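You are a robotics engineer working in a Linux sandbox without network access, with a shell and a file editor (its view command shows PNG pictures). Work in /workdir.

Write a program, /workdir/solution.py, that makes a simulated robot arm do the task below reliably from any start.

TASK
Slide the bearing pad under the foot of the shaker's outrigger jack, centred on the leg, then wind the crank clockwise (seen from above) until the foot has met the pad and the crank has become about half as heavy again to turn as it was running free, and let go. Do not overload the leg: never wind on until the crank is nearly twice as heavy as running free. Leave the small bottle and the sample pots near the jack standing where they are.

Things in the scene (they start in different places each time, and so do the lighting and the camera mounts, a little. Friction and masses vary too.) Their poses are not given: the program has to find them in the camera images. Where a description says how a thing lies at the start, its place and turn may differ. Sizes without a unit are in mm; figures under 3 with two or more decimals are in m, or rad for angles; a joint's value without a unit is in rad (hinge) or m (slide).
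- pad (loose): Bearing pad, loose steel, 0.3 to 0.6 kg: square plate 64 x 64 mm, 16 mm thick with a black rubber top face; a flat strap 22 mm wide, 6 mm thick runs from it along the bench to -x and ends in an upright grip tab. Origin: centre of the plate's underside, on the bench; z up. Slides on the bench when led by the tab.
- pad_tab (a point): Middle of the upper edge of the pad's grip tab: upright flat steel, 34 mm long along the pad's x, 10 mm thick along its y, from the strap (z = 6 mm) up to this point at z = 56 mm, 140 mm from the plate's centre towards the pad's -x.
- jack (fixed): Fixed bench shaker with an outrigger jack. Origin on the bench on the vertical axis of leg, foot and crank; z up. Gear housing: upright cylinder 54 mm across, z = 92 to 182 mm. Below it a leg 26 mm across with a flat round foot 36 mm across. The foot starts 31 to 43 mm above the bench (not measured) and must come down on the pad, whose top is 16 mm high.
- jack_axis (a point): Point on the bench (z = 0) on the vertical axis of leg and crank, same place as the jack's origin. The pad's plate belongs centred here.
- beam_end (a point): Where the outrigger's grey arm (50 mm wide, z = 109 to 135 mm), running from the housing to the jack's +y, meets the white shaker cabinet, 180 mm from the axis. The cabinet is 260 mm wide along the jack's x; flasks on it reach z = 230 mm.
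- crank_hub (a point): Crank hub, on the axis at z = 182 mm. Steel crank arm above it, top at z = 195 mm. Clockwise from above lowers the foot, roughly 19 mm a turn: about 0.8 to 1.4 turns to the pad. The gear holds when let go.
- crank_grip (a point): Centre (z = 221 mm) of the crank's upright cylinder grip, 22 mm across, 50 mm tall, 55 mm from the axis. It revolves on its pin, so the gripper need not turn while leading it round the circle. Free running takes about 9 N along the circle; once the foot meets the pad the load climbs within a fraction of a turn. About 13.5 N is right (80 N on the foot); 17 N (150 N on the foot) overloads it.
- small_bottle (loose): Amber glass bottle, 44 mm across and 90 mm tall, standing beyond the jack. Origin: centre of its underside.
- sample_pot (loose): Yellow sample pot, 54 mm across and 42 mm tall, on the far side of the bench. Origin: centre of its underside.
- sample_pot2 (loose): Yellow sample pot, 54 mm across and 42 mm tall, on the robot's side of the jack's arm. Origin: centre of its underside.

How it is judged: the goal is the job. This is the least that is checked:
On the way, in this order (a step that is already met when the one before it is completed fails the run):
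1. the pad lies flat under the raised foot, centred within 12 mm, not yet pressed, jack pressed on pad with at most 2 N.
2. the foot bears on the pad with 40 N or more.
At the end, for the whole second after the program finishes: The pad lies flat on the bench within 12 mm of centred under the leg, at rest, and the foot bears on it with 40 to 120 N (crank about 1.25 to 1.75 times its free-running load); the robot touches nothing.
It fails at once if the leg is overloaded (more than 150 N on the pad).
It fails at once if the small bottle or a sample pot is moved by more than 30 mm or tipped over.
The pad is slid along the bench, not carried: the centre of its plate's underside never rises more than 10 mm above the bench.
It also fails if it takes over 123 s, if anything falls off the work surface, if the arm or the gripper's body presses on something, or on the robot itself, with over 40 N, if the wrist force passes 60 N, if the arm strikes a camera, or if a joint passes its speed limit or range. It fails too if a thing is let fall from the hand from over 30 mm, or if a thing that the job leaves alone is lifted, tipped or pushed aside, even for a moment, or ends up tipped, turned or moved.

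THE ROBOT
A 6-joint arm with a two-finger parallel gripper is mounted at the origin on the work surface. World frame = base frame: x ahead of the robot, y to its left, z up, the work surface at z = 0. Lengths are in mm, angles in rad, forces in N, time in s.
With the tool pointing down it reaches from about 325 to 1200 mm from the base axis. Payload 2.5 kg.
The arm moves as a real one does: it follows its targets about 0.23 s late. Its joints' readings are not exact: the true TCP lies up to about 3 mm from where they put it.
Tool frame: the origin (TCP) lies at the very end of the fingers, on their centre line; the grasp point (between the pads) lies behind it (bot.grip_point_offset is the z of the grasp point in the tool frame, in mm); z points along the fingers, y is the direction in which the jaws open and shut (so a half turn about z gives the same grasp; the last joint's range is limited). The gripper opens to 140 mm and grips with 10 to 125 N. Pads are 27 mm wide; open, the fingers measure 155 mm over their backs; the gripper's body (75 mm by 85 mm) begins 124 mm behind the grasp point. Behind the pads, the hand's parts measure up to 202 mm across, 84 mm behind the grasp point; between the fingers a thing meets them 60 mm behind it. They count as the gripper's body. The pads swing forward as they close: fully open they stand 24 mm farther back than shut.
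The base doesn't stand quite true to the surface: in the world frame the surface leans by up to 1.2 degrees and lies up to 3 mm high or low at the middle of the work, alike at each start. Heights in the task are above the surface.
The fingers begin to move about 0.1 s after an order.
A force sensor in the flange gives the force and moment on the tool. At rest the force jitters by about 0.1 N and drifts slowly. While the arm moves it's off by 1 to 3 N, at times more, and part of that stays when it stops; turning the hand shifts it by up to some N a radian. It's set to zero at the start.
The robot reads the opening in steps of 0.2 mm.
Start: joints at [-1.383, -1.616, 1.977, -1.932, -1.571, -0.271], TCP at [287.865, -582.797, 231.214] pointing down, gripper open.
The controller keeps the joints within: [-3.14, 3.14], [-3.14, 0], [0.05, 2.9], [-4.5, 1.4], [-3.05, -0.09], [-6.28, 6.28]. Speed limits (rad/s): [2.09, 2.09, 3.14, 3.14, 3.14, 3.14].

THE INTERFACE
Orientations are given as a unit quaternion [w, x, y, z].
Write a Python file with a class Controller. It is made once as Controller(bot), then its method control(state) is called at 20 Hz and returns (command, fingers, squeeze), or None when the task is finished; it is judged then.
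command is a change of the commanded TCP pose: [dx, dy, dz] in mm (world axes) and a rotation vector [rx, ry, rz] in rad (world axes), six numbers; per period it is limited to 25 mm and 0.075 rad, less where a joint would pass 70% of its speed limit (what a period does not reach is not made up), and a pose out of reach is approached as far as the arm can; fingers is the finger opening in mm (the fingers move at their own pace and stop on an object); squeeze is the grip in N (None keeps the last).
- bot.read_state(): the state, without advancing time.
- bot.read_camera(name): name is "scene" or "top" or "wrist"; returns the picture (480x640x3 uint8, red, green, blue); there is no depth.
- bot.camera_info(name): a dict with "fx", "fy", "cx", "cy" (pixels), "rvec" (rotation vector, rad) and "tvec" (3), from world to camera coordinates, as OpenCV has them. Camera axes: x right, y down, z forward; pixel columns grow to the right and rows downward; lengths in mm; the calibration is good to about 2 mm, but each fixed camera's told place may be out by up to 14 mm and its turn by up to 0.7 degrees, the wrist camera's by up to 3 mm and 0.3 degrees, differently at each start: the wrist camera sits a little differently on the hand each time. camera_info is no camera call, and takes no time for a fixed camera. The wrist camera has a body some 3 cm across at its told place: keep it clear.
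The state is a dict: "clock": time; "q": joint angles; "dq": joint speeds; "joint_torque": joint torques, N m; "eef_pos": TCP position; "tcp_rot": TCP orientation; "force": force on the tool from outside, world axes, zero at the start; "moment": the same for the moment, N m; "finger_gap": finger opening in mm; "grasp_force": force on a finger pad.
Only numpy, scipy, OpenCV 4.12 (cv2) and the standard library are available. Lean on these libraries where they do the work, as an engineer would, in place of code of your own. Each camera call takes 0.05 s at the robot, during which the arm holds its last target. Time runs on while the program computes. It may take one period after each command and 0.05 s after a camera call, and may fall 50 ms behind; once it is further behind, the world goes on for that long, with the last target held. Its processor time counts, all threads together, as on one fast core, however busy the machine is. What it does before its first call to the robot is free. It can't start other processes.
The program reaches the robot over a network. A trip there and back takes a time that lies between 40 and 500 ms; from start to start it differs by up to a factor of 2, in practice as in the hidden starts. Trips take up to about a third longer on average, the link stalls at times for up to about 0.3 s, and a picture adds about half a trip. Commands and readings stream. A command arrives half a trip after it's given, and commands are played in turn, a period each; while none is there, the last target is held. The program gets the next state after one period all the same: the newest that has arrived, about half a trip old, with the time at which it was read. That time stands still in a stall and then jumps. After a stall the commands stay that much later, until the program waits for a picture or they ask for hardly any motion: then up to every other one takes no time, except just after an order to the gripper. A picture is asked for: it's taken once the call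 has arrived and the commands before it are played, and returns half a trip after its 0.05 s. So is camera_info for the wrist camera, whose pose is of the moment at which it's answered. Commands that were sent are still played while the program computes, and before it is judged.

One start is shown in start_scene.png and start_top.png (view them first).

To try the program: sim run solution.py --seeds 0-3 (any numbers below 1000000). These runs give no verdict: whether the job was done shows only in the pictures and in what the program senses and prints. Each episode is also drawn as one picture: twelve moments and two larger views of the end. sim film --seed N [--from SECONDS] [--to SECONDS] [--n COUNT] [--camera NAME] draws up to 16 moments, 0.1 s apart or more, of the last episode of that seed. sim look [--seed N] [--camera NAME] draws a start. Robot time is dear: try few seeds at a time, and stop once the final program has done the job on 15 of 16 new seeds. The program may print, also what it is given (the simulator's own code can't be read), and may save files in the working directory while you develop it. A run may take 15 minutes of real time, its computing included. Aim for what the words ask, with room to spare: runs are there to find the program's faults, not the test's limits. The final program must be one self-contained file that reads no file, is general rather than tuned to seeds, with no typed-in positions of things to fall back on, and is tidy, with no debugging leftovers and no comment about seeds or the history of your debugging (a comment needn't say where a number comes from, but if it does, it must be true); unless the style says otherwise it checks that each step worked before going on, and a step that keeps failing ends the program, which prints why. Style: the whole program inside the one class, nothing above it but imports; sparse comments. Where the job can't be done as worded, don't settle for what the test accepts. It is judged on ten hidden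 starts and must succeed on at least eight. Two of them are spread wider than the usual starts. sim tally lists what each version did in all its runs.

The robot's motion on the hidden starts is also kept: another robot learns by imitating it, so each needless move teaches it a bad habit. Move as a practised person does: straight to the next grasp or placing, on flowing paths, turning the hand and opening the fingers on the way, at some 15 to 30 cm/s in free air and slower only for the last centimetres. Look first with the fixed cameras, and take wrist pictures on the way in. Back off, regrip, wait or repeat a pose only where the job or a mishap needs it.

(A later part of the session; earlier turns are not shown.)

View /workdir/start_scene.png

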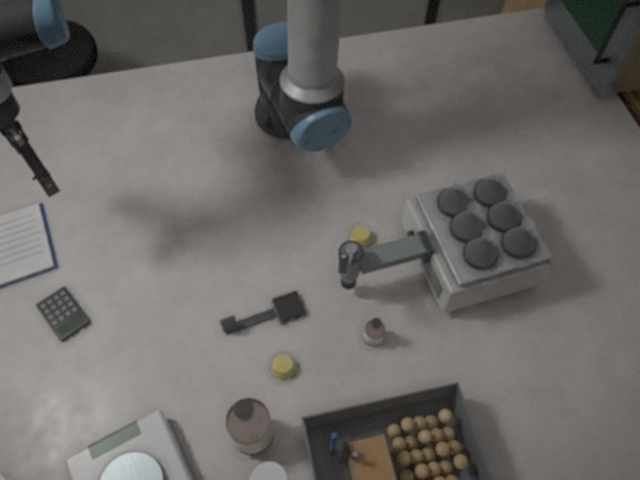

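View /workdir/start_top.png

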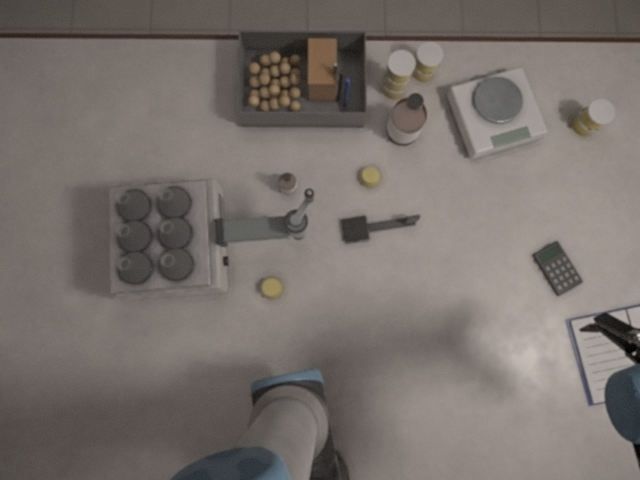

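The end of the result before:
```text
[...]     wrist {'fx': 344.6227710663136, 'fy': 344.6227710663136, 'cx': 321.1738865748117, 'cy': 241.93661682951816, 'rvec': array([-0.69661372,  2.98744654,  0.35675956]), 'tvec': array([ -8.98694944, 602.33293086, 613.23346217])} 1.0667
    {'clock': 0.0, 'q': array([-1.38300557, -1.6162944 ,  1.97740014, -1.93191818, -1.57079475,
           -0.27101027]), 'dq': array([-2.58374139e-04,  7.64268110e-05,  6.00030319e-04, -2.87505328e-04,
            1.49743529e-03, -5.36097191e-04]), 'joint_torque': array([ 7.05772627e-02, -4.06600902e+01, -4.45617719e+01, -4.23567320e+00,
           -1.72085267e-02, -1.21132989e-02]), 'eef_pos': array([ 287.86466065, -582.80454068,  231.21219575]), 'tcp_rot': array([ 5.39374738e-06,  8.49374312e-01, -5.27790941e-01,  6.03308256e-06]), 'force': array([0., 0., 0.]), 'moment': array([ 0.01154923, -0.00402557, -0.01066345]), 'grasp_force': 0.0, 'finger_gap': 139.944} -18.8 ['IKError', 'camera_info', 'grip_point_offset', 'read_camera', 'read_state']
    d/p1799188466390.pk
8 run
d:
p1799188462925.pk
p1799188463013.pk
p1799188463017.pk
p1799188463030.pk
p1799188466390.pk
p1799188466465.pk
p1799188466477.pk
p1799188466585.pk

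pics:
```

```bash
cd /workdir; cat > v.py <<'E'
import numpy as np, cv2, pickle, glob
from scipy.spatial.transform import Rotation as R
D=[pickle.load(open(f,'rb')) for f in sorted(glob.glob('d/p*.pk'))]
for n,(a,b,c,e) in [('top',(120,330,150,480)),('scene',(180,390,160,490))]:
    im=[cv2.resize(d[n][a:b,c:e,::-1],None,fx=2,fy=2,interpolation=cv2.INTER_CUBIC) for d in D]
    im.append(im[0]*0)
    cv2.imwrite(n+'.png',np.vstack([np.hstack(im[i:i+3]) for i in (0,3,6)]))
d=D[0]
cv2.imwrite('w.png',d['wrist'][...,::-1])
for n in ['scene','top','wrist']:
    i=d[n+'_i'];r=R.from_rotvec(i['rvec']).as_matrix();C=-r.T@i['tvec'];print(n,C,r)
T=R.from_quat(np.roll(d['st']['tcp_rot'],-1)).as_matrix();print(T);print(T.T@(C-d['st']['eef_pos']),T.T@r.T)
E
python3 v.py
```

View /workdir/top.png

View /workdir/scene.png

View /workdir/w.png

```text
scene [1171.82479362 -175.59922037 1207.28668309] [[ 0.2440343   0.96975417  0.00490926]
 [ 0.83445422 -0.20740203 -0.51055905]
 [-0.49409858  0.12869048 -0.85982868]]
top [ 327.94178242  -15.36049752 1285.18879241] [[-1.95250582e-02 -9.99804521e-01 -3.11304865e-03]
 [-9.81224386e-01  1.97595792e-02 -1.91854797e-01]
 [ 1.91878806e-01 -6.91376823e-04 -9.81418385e-01]]
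wrist [ 314.46155212 -658.57738909  454.23256254] [[-8.96889030e-01 -4.42255357e-01 -5.17056780e-04]
 [-4.29940444e-01  8.71639349e-01  2.35363674e-01]
 [-1.03640159e-01  2.11317401e-01 -9.71907235e-01]]
[[ 4.42866163e-01 -8.96587732e-01  1.57727073e-07]
 [-8.96587732e-01 -4.42866163e-01 -4.10814072e-06]
 [ 3.75316055e-06  1.67794036e-06 -1.00000000e+00]]
[  79.72169548    9.71647381 -223.0219075 ] [[-6.81077414e-04 -9.71906339e-01 -2.35366957e-01]
 [ 9.99999634e-01 -5.39851053e-04 -6.64462446e-04]
 [ 5.18732163e-04 -2.35367323e-01  9.71906351e-01]]
```

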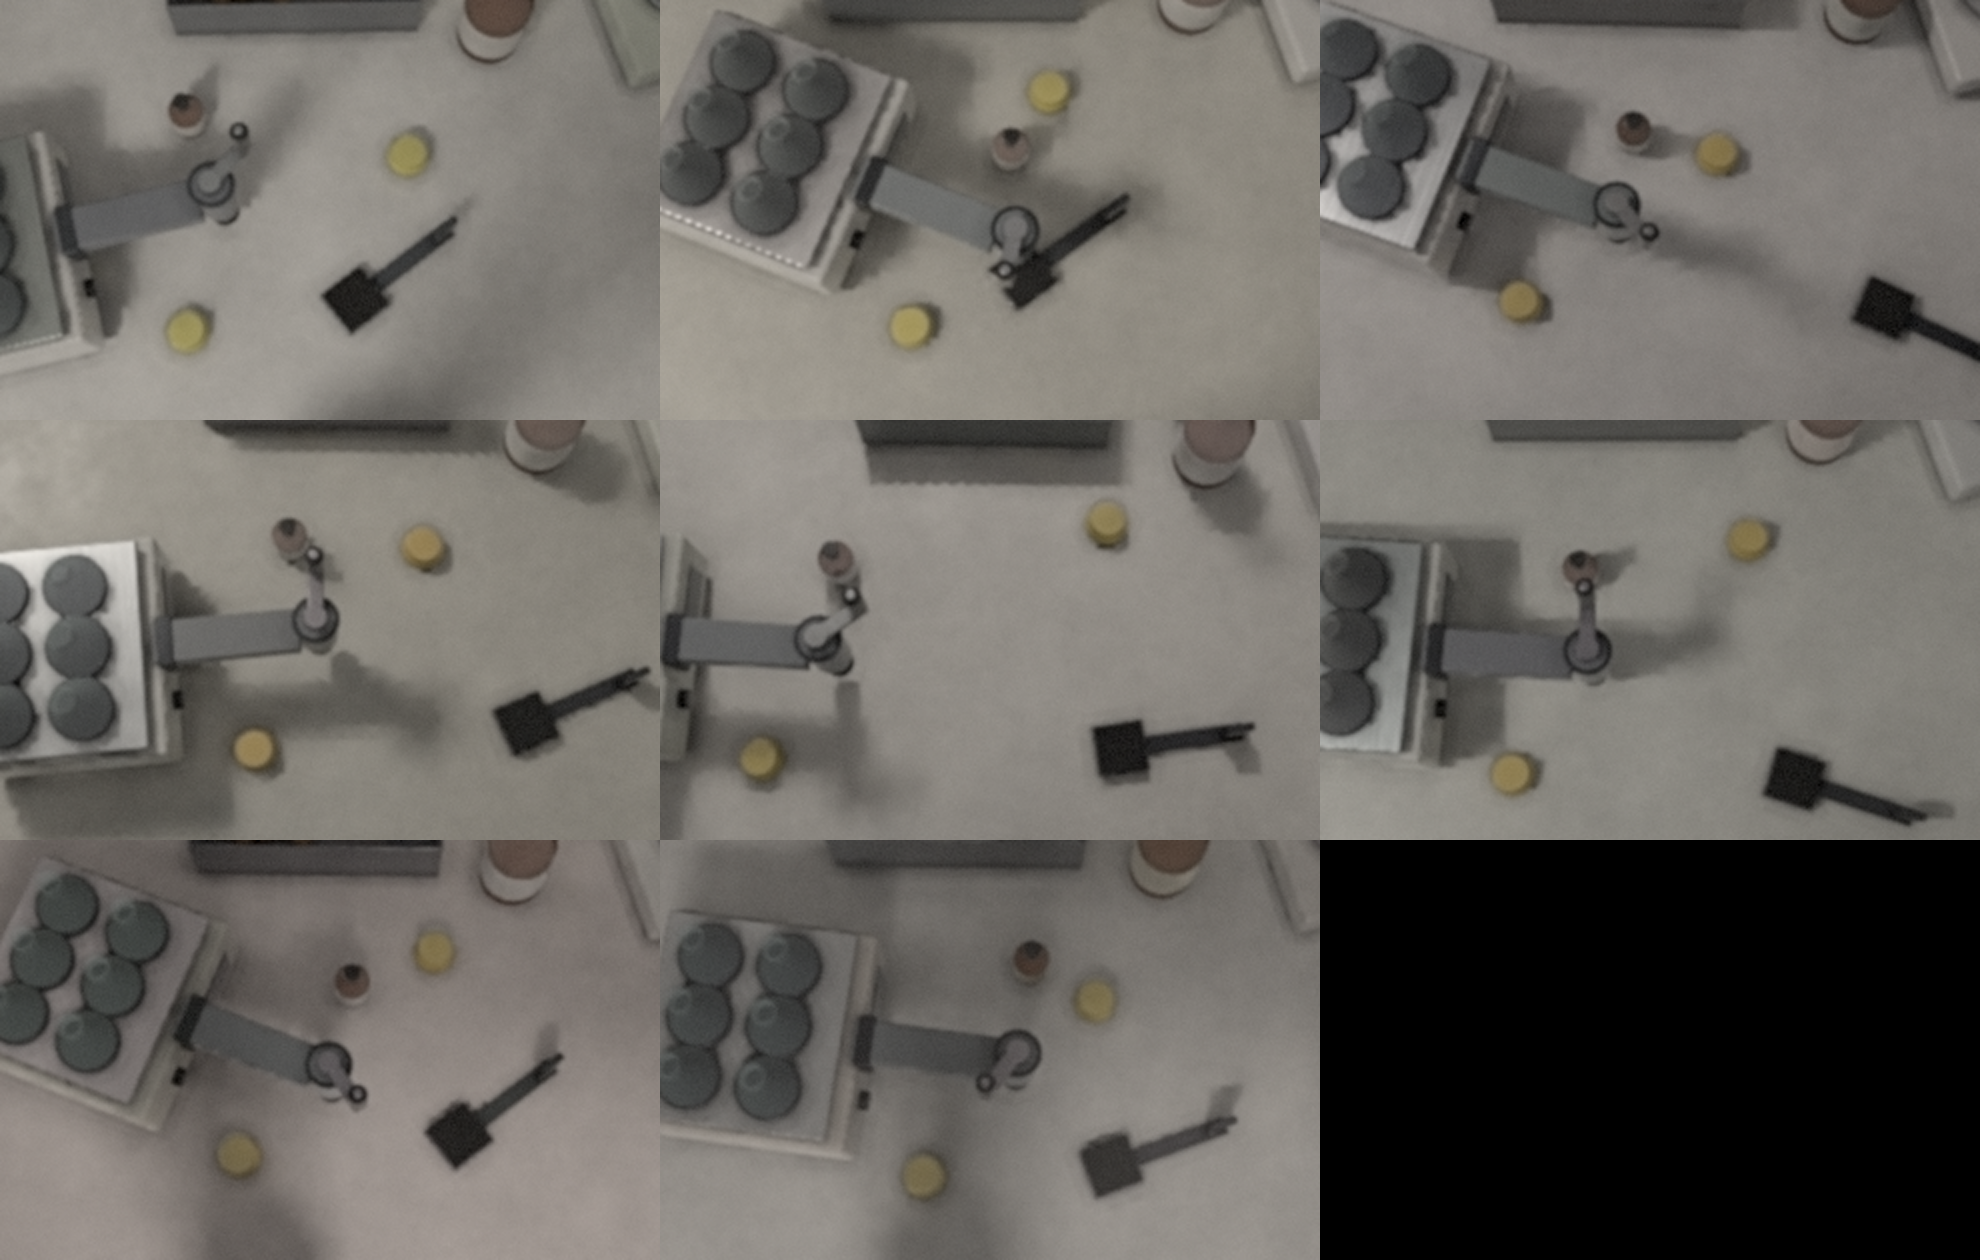

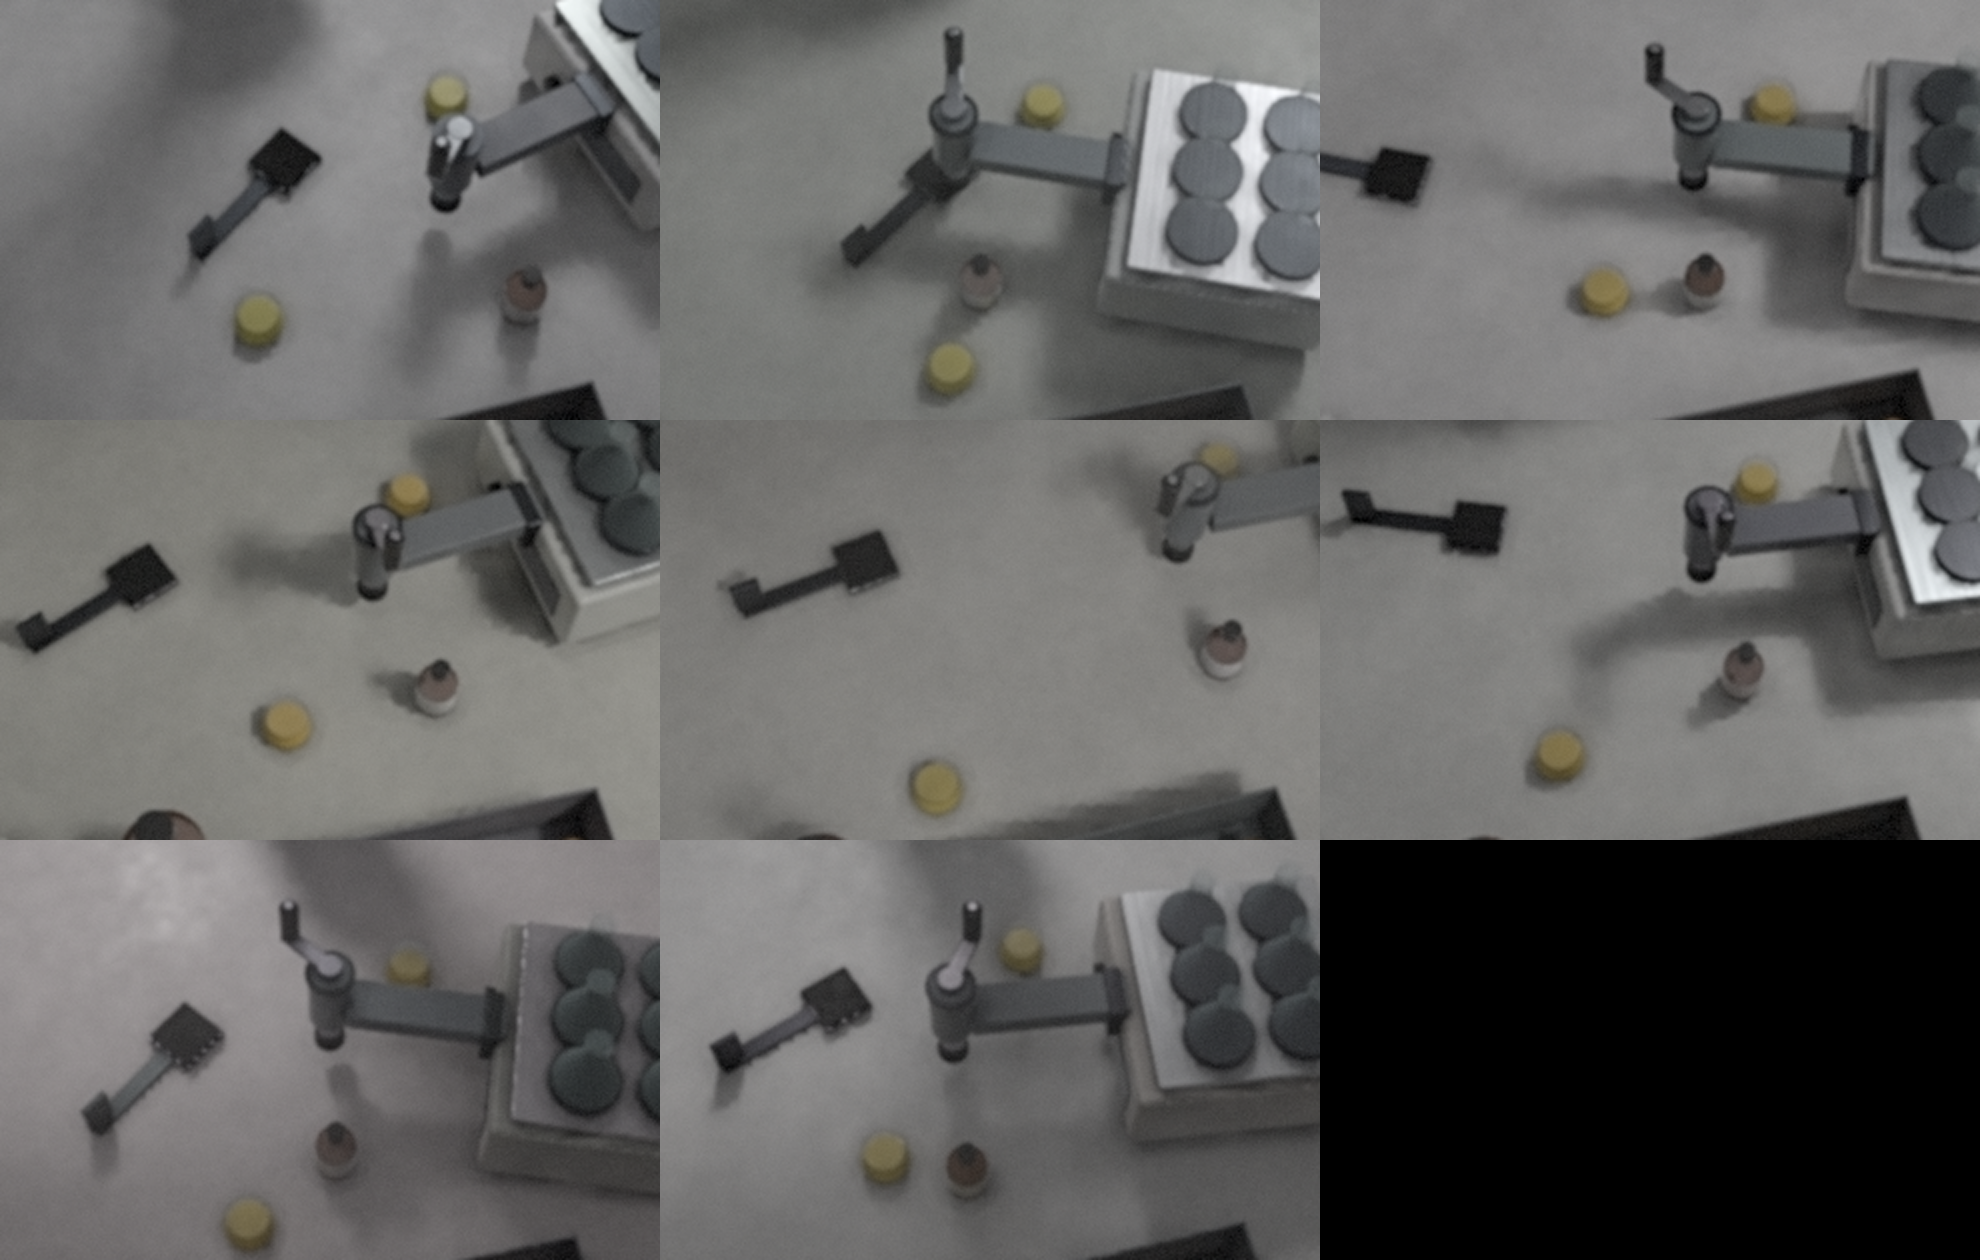

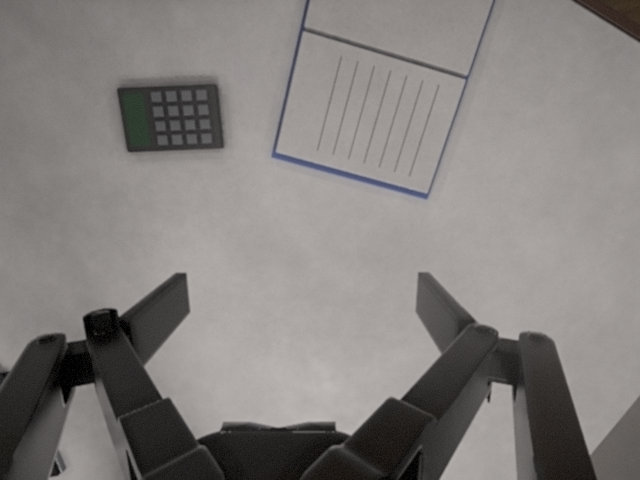

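```bash
cd /workdir; cat > probe2.py <<'E'
import numpy as np, cv2, pickle, time, os
from scipy.spatial.transform import Rotation as R
class Controller:
    def __init__(s,bot):
        s.bot=bot; s.g=None; s.log=[]
    def control(s,st):
        s.st=st
        if s.g is None: s.p=st['eef_pos'].copy(); s.g=s.run()
        s.log.append((st,s.p.copy()))
        return next(s.g,None)
    def go(s,p,dy,n):
        u=np.linspace(0,1,n+1);u=np.diff(u**3*(10-15*u+6*u*u));d=p-s.p
        for k in u:
            s.p=s.p+d*k; yield (np.r_[d*k,0,0,dy*k],140,None)
        for k in range(10): yield (np.zeros(6),140,None)
    def run(s):
        d={'w':[]}
        for n in ['scene','top']:
            d[n]=s.bot.read_camera(n); d[n+'_i']=s.bot.camera_info(n)
        for p,dy,n in [((600,-200,290),-.46,50),((600,-60,300),0,25)]:
            yield from s.go(np.array(p),dy,n)
            d['w'].append((s.bot.read_camera('wrist'),s.bot.read_state(),s.bot.camera_info('wrist')))
        c=s.p-[55,0,0]; d['k']=len(s.log)
        for a in np.cumsum(np.minimum(np.arange(170)*.005,.06)):
            p=c+[55*np.cos(a),-55*np.sin(a),0]; e=p-s.p; s.p=p; yield (np.r_[e,0,0,0],22,None)
        for k in range(30): yield (np.zeros(6),22,None)
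        d['log']=s.log
        f='d/q%d.pk'%(time.time()*1000); print(f)
        pickle.dump(d,open(f,'wb'))
E
sim run probe2.py --seeds 8-11
cat > v2.py <<'E'
import numpy as np, cv2, pickle, glob
D=[pickle.load(open(f,'rb')) for f in sorted(glob.glob('d/q*.pk'))]
cv2.imwrite('w.png',np.vstack([np.hstack([d['top']]+[w[0] for w in d['w']]) for d in D])[...,::-1])
E
python3 v2.py; python3 -c "import matplotlib"
```

View /workdir/w.png

```text
seed 8: ran (17.63 s)
  peaks (forces smoothed over 0.04 s; joint_speed as a share of its limit): {'wrist_N': 0.72, 'joint_speed': 0.3}
  printed:
    d/q1799188539545.pk
seed 9: ran (18.58 s)
  peaks (forces smoothed over 0.04 s; joint_speed as a share of its limit): {'wrist_N': 0.72, 'joint_speed': 0.3}
  printed:
    d/q1799188539082.pk
seed 10: ran (18.77 s)
  peaks (forces smoothed over 0.04 s; joint_speed as a share of its limit): {'wrist_N': 0.72, 'joint_speed': 0.3}
  printed:
    d/q1799188538844.pk
seed 11: ran (17.62 s)
  peaks (forces smoothed over 0.04 s; joint_speed as a share of its limit): {'wrist_N': 0.72, 'joint_speed': 0.3}
  printed:
    d/q1799188538680.pk
seed 8 drawn, picture: /workdir/pics/film_12_8.png
seed 9 drawn, picture: /workdir/pics/film_12_9.png
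seed 10 drawn, picture: /workdir/pics/film_12_10.png
seed 11 drawn, picture: /workdir/pics/film_12_11.png
4 run
Traceback (most recent call last):
  File "<string>", line 1, in <module>
    import matplotlib
ModuleNotFoundError: No module named 'matplotlib'
```

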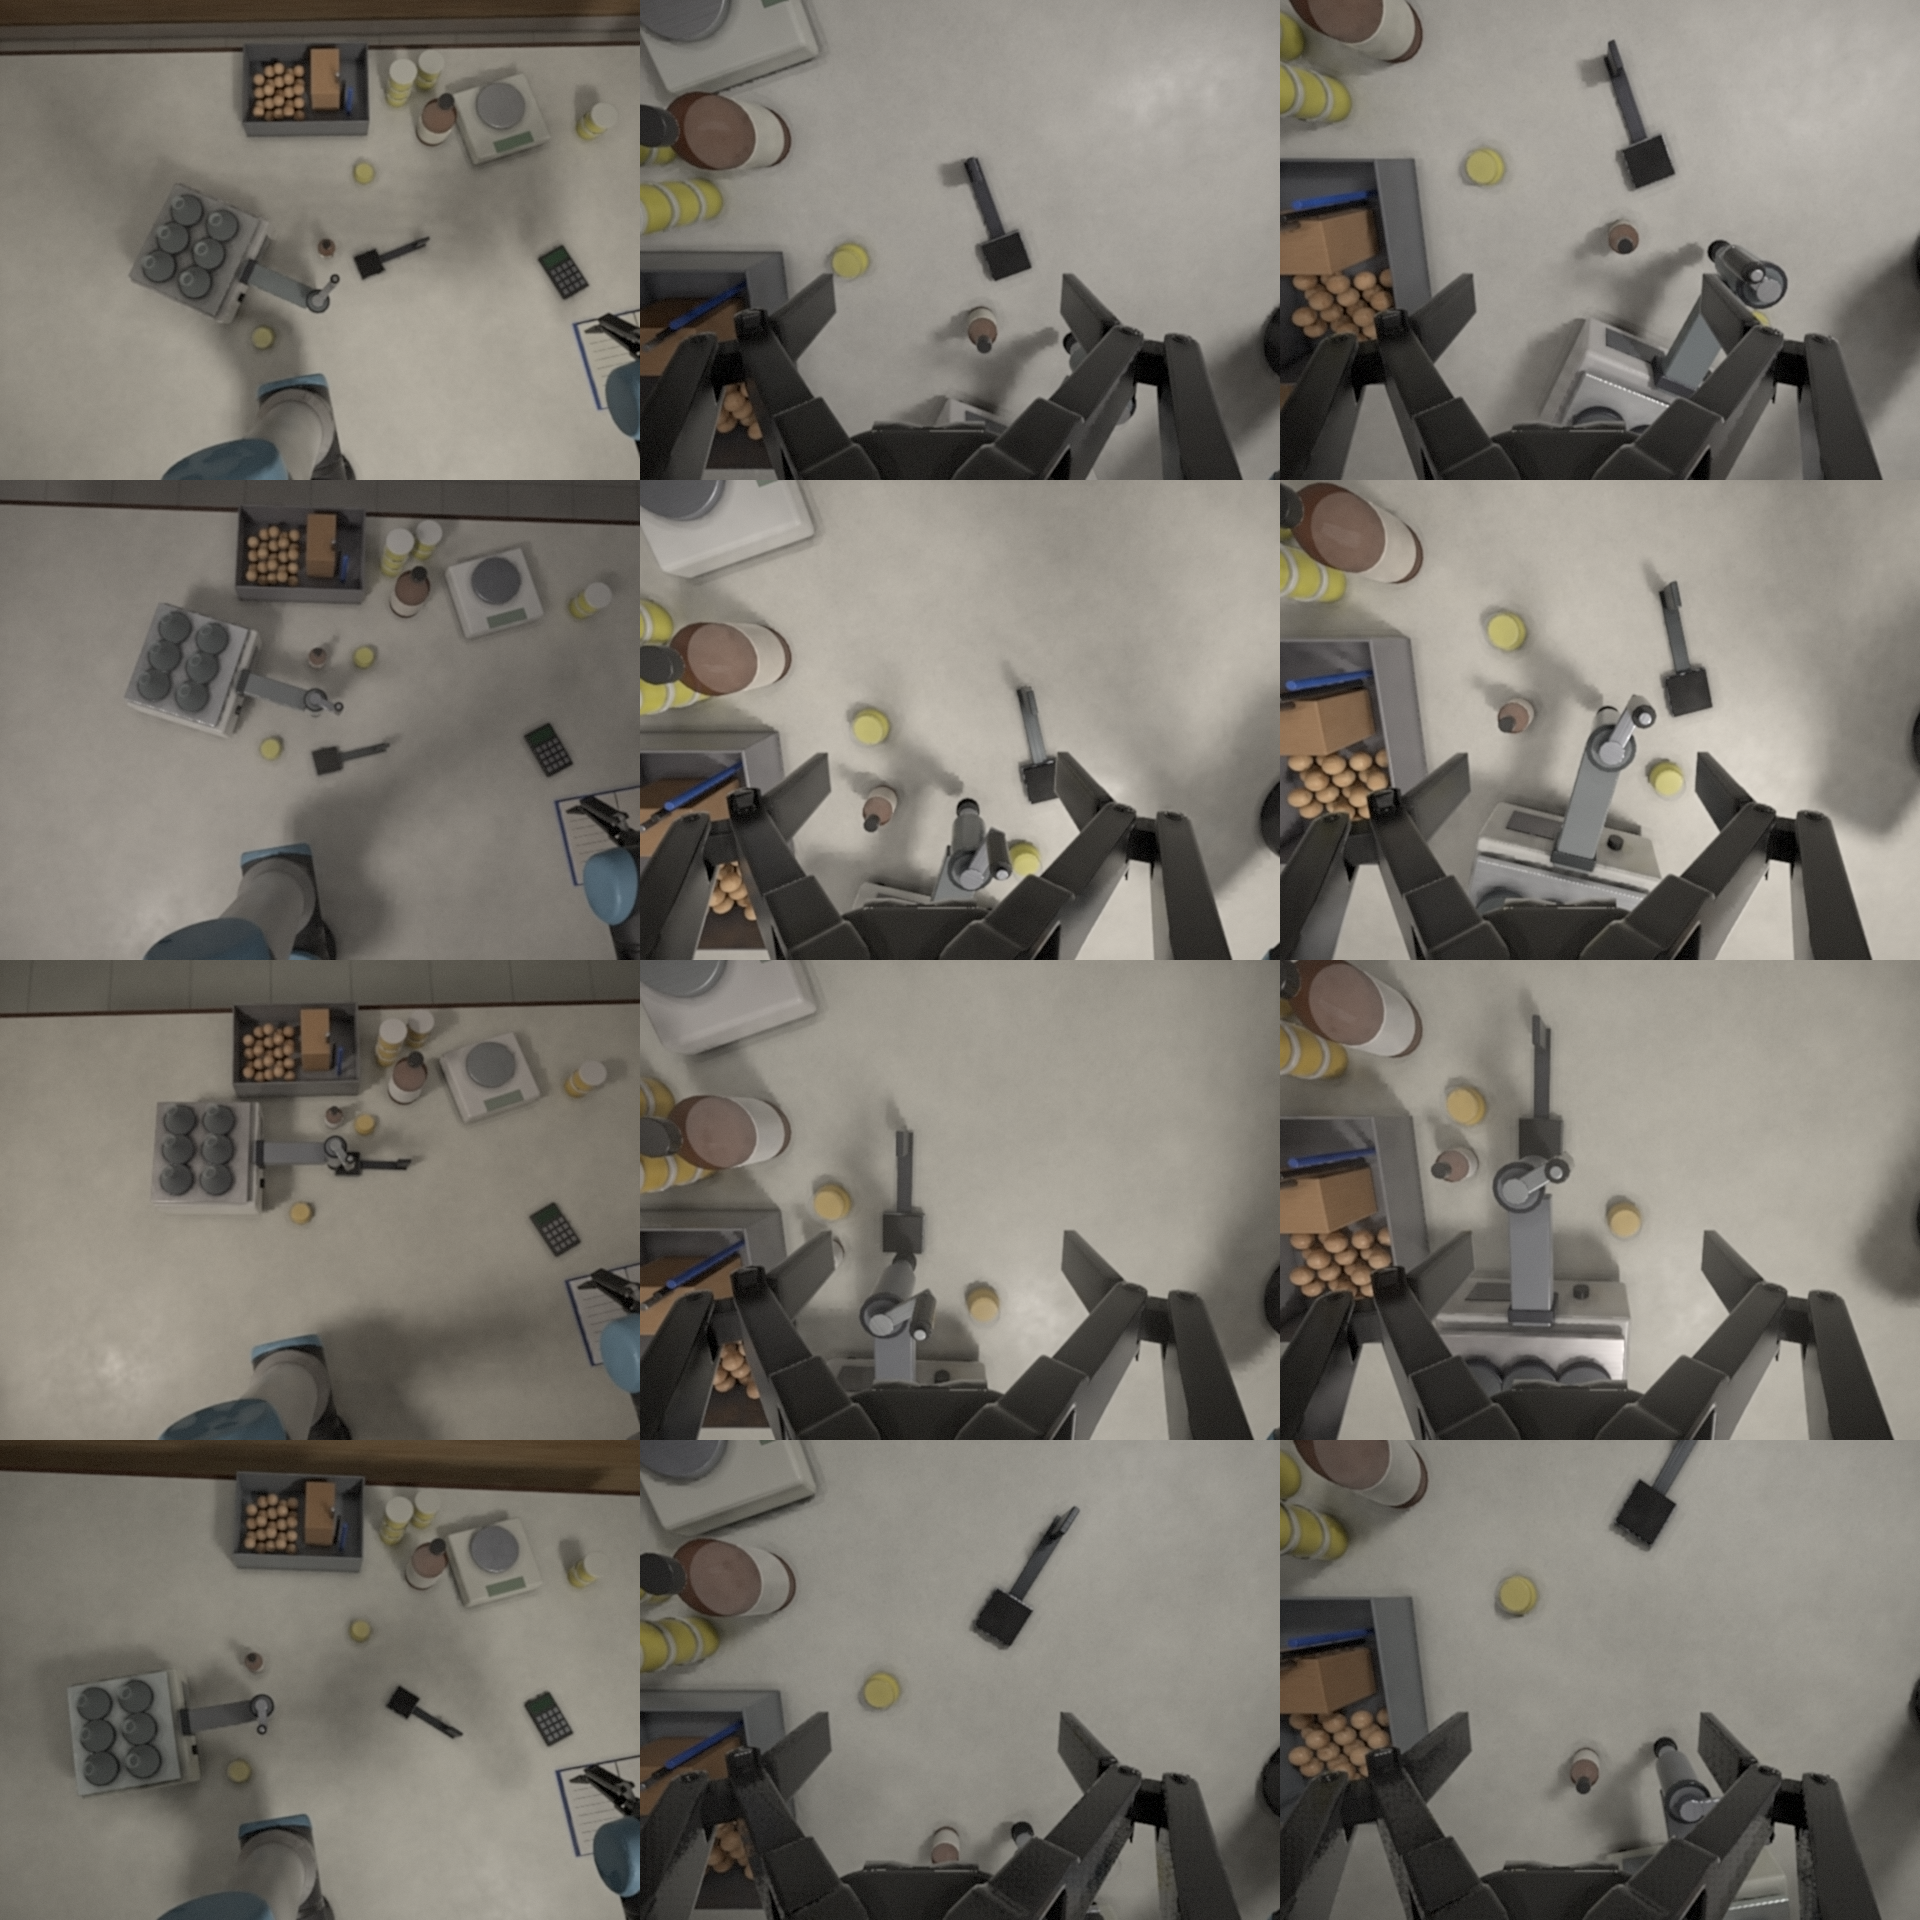

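```bash
cd /workdir; cat > pl.py <<'E'
import numpy as np, cv2
def plot(x,Y,title='',w=640,h=300,yl=None):
    Y=np.array(Y,float).reshape(len(x),-1);x=np.array(x,float)
    im=np.full((h,w,3),255,np.uint8);lo,hi=yl or (np.nanmin(Y),np.nanmax(Y)+1e-9)
    fx=lambda v:45+(v-x.min())/(np.ptp(x)+1e-9)*(w-55);fy=lambda v:h-20-(v-lo)/(hi-lo)*(h-40)
    def ticks(a,b):
        s=10**np.floor(np.log10((b-a)/4));s*=[k for k in(1,2,5,10) if (b-a)/(s*k)<=11][0];return np.arange(np.ceil(a/s)*s,b,s)
    for v in ticks(lo,hi): cv2.line(im,(45,int(fy(v))),(w,int(fy(v))),(220,)*3);cv2.putText(im,'%.4g'%round(v,6),(0,int(fy(v))),0,.4,(0,0,0))
    for v in ticks(x.min(),x.max()): cv2.line(im,(int(fx(v)),20),(int(fx(v)),h-20),(220,)*3);cv2.putText(im,'%.4g'%v,(int(fx(v)),h-5),0,.4,(0,0,0))
    for y,c in zip(Y.T,[(0,0,255),(0,160,0),(255,0,0),(0,0,0),(200,0,200),(0,180,180)]): cv2.polylines(im,[np.c_[fx(x),fy(y)].astype(np.int32)],False,c,1,cv2.LINE_AA)
    cv2.putText(im,title,(50,14),0,.5,(0,0,0));return im
E
cat > v3.py <<'E'
import numpy as np, cv2, pickle, glob
from pl import plot
D=[pickle.load(open(f,'rb')) for f in sorted(glob.glob('d/q*.pk'))]
def cr(im,x,y,r=80): return cv2.resize(cv2.getRectSubPix(im,(2*r,2*r),(x,y)),(640,640),interpolation=cv2.INTER_CUBIC)
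o=np.vstack([np.hstack([cr(D[1]['w'][0][0],335,370),cr(D[1]['w'][1][0],340,270),cr(D[2]['w'][0][0],260,330)]),np.hstack([cr(D[2]['w'][1][0],250,210),cr(D[3]['w'][1][0],400,340),cr(D[3]['w'][0][0],390,135)])])
cv2.imwrite('w.png',cv2.convertScaleAbs(o[...,::-1],alpha=1.4))
r=[]
for d in D:
    L=d['log'];t=[s['clock'] for s,p in L]
    r.append(np.hstack([plot(t,[s['force'] for s,p in L],'F'),plot(t,[s['moment'] for s,p in L],'M'),plot(t,[s['dq'] for s,p in L],'dq')]))
cv2.imwrite('f.png',np.vstack(r))
E
python3 v3.py
```

View /workdir/w.png

View /workdir/f.png

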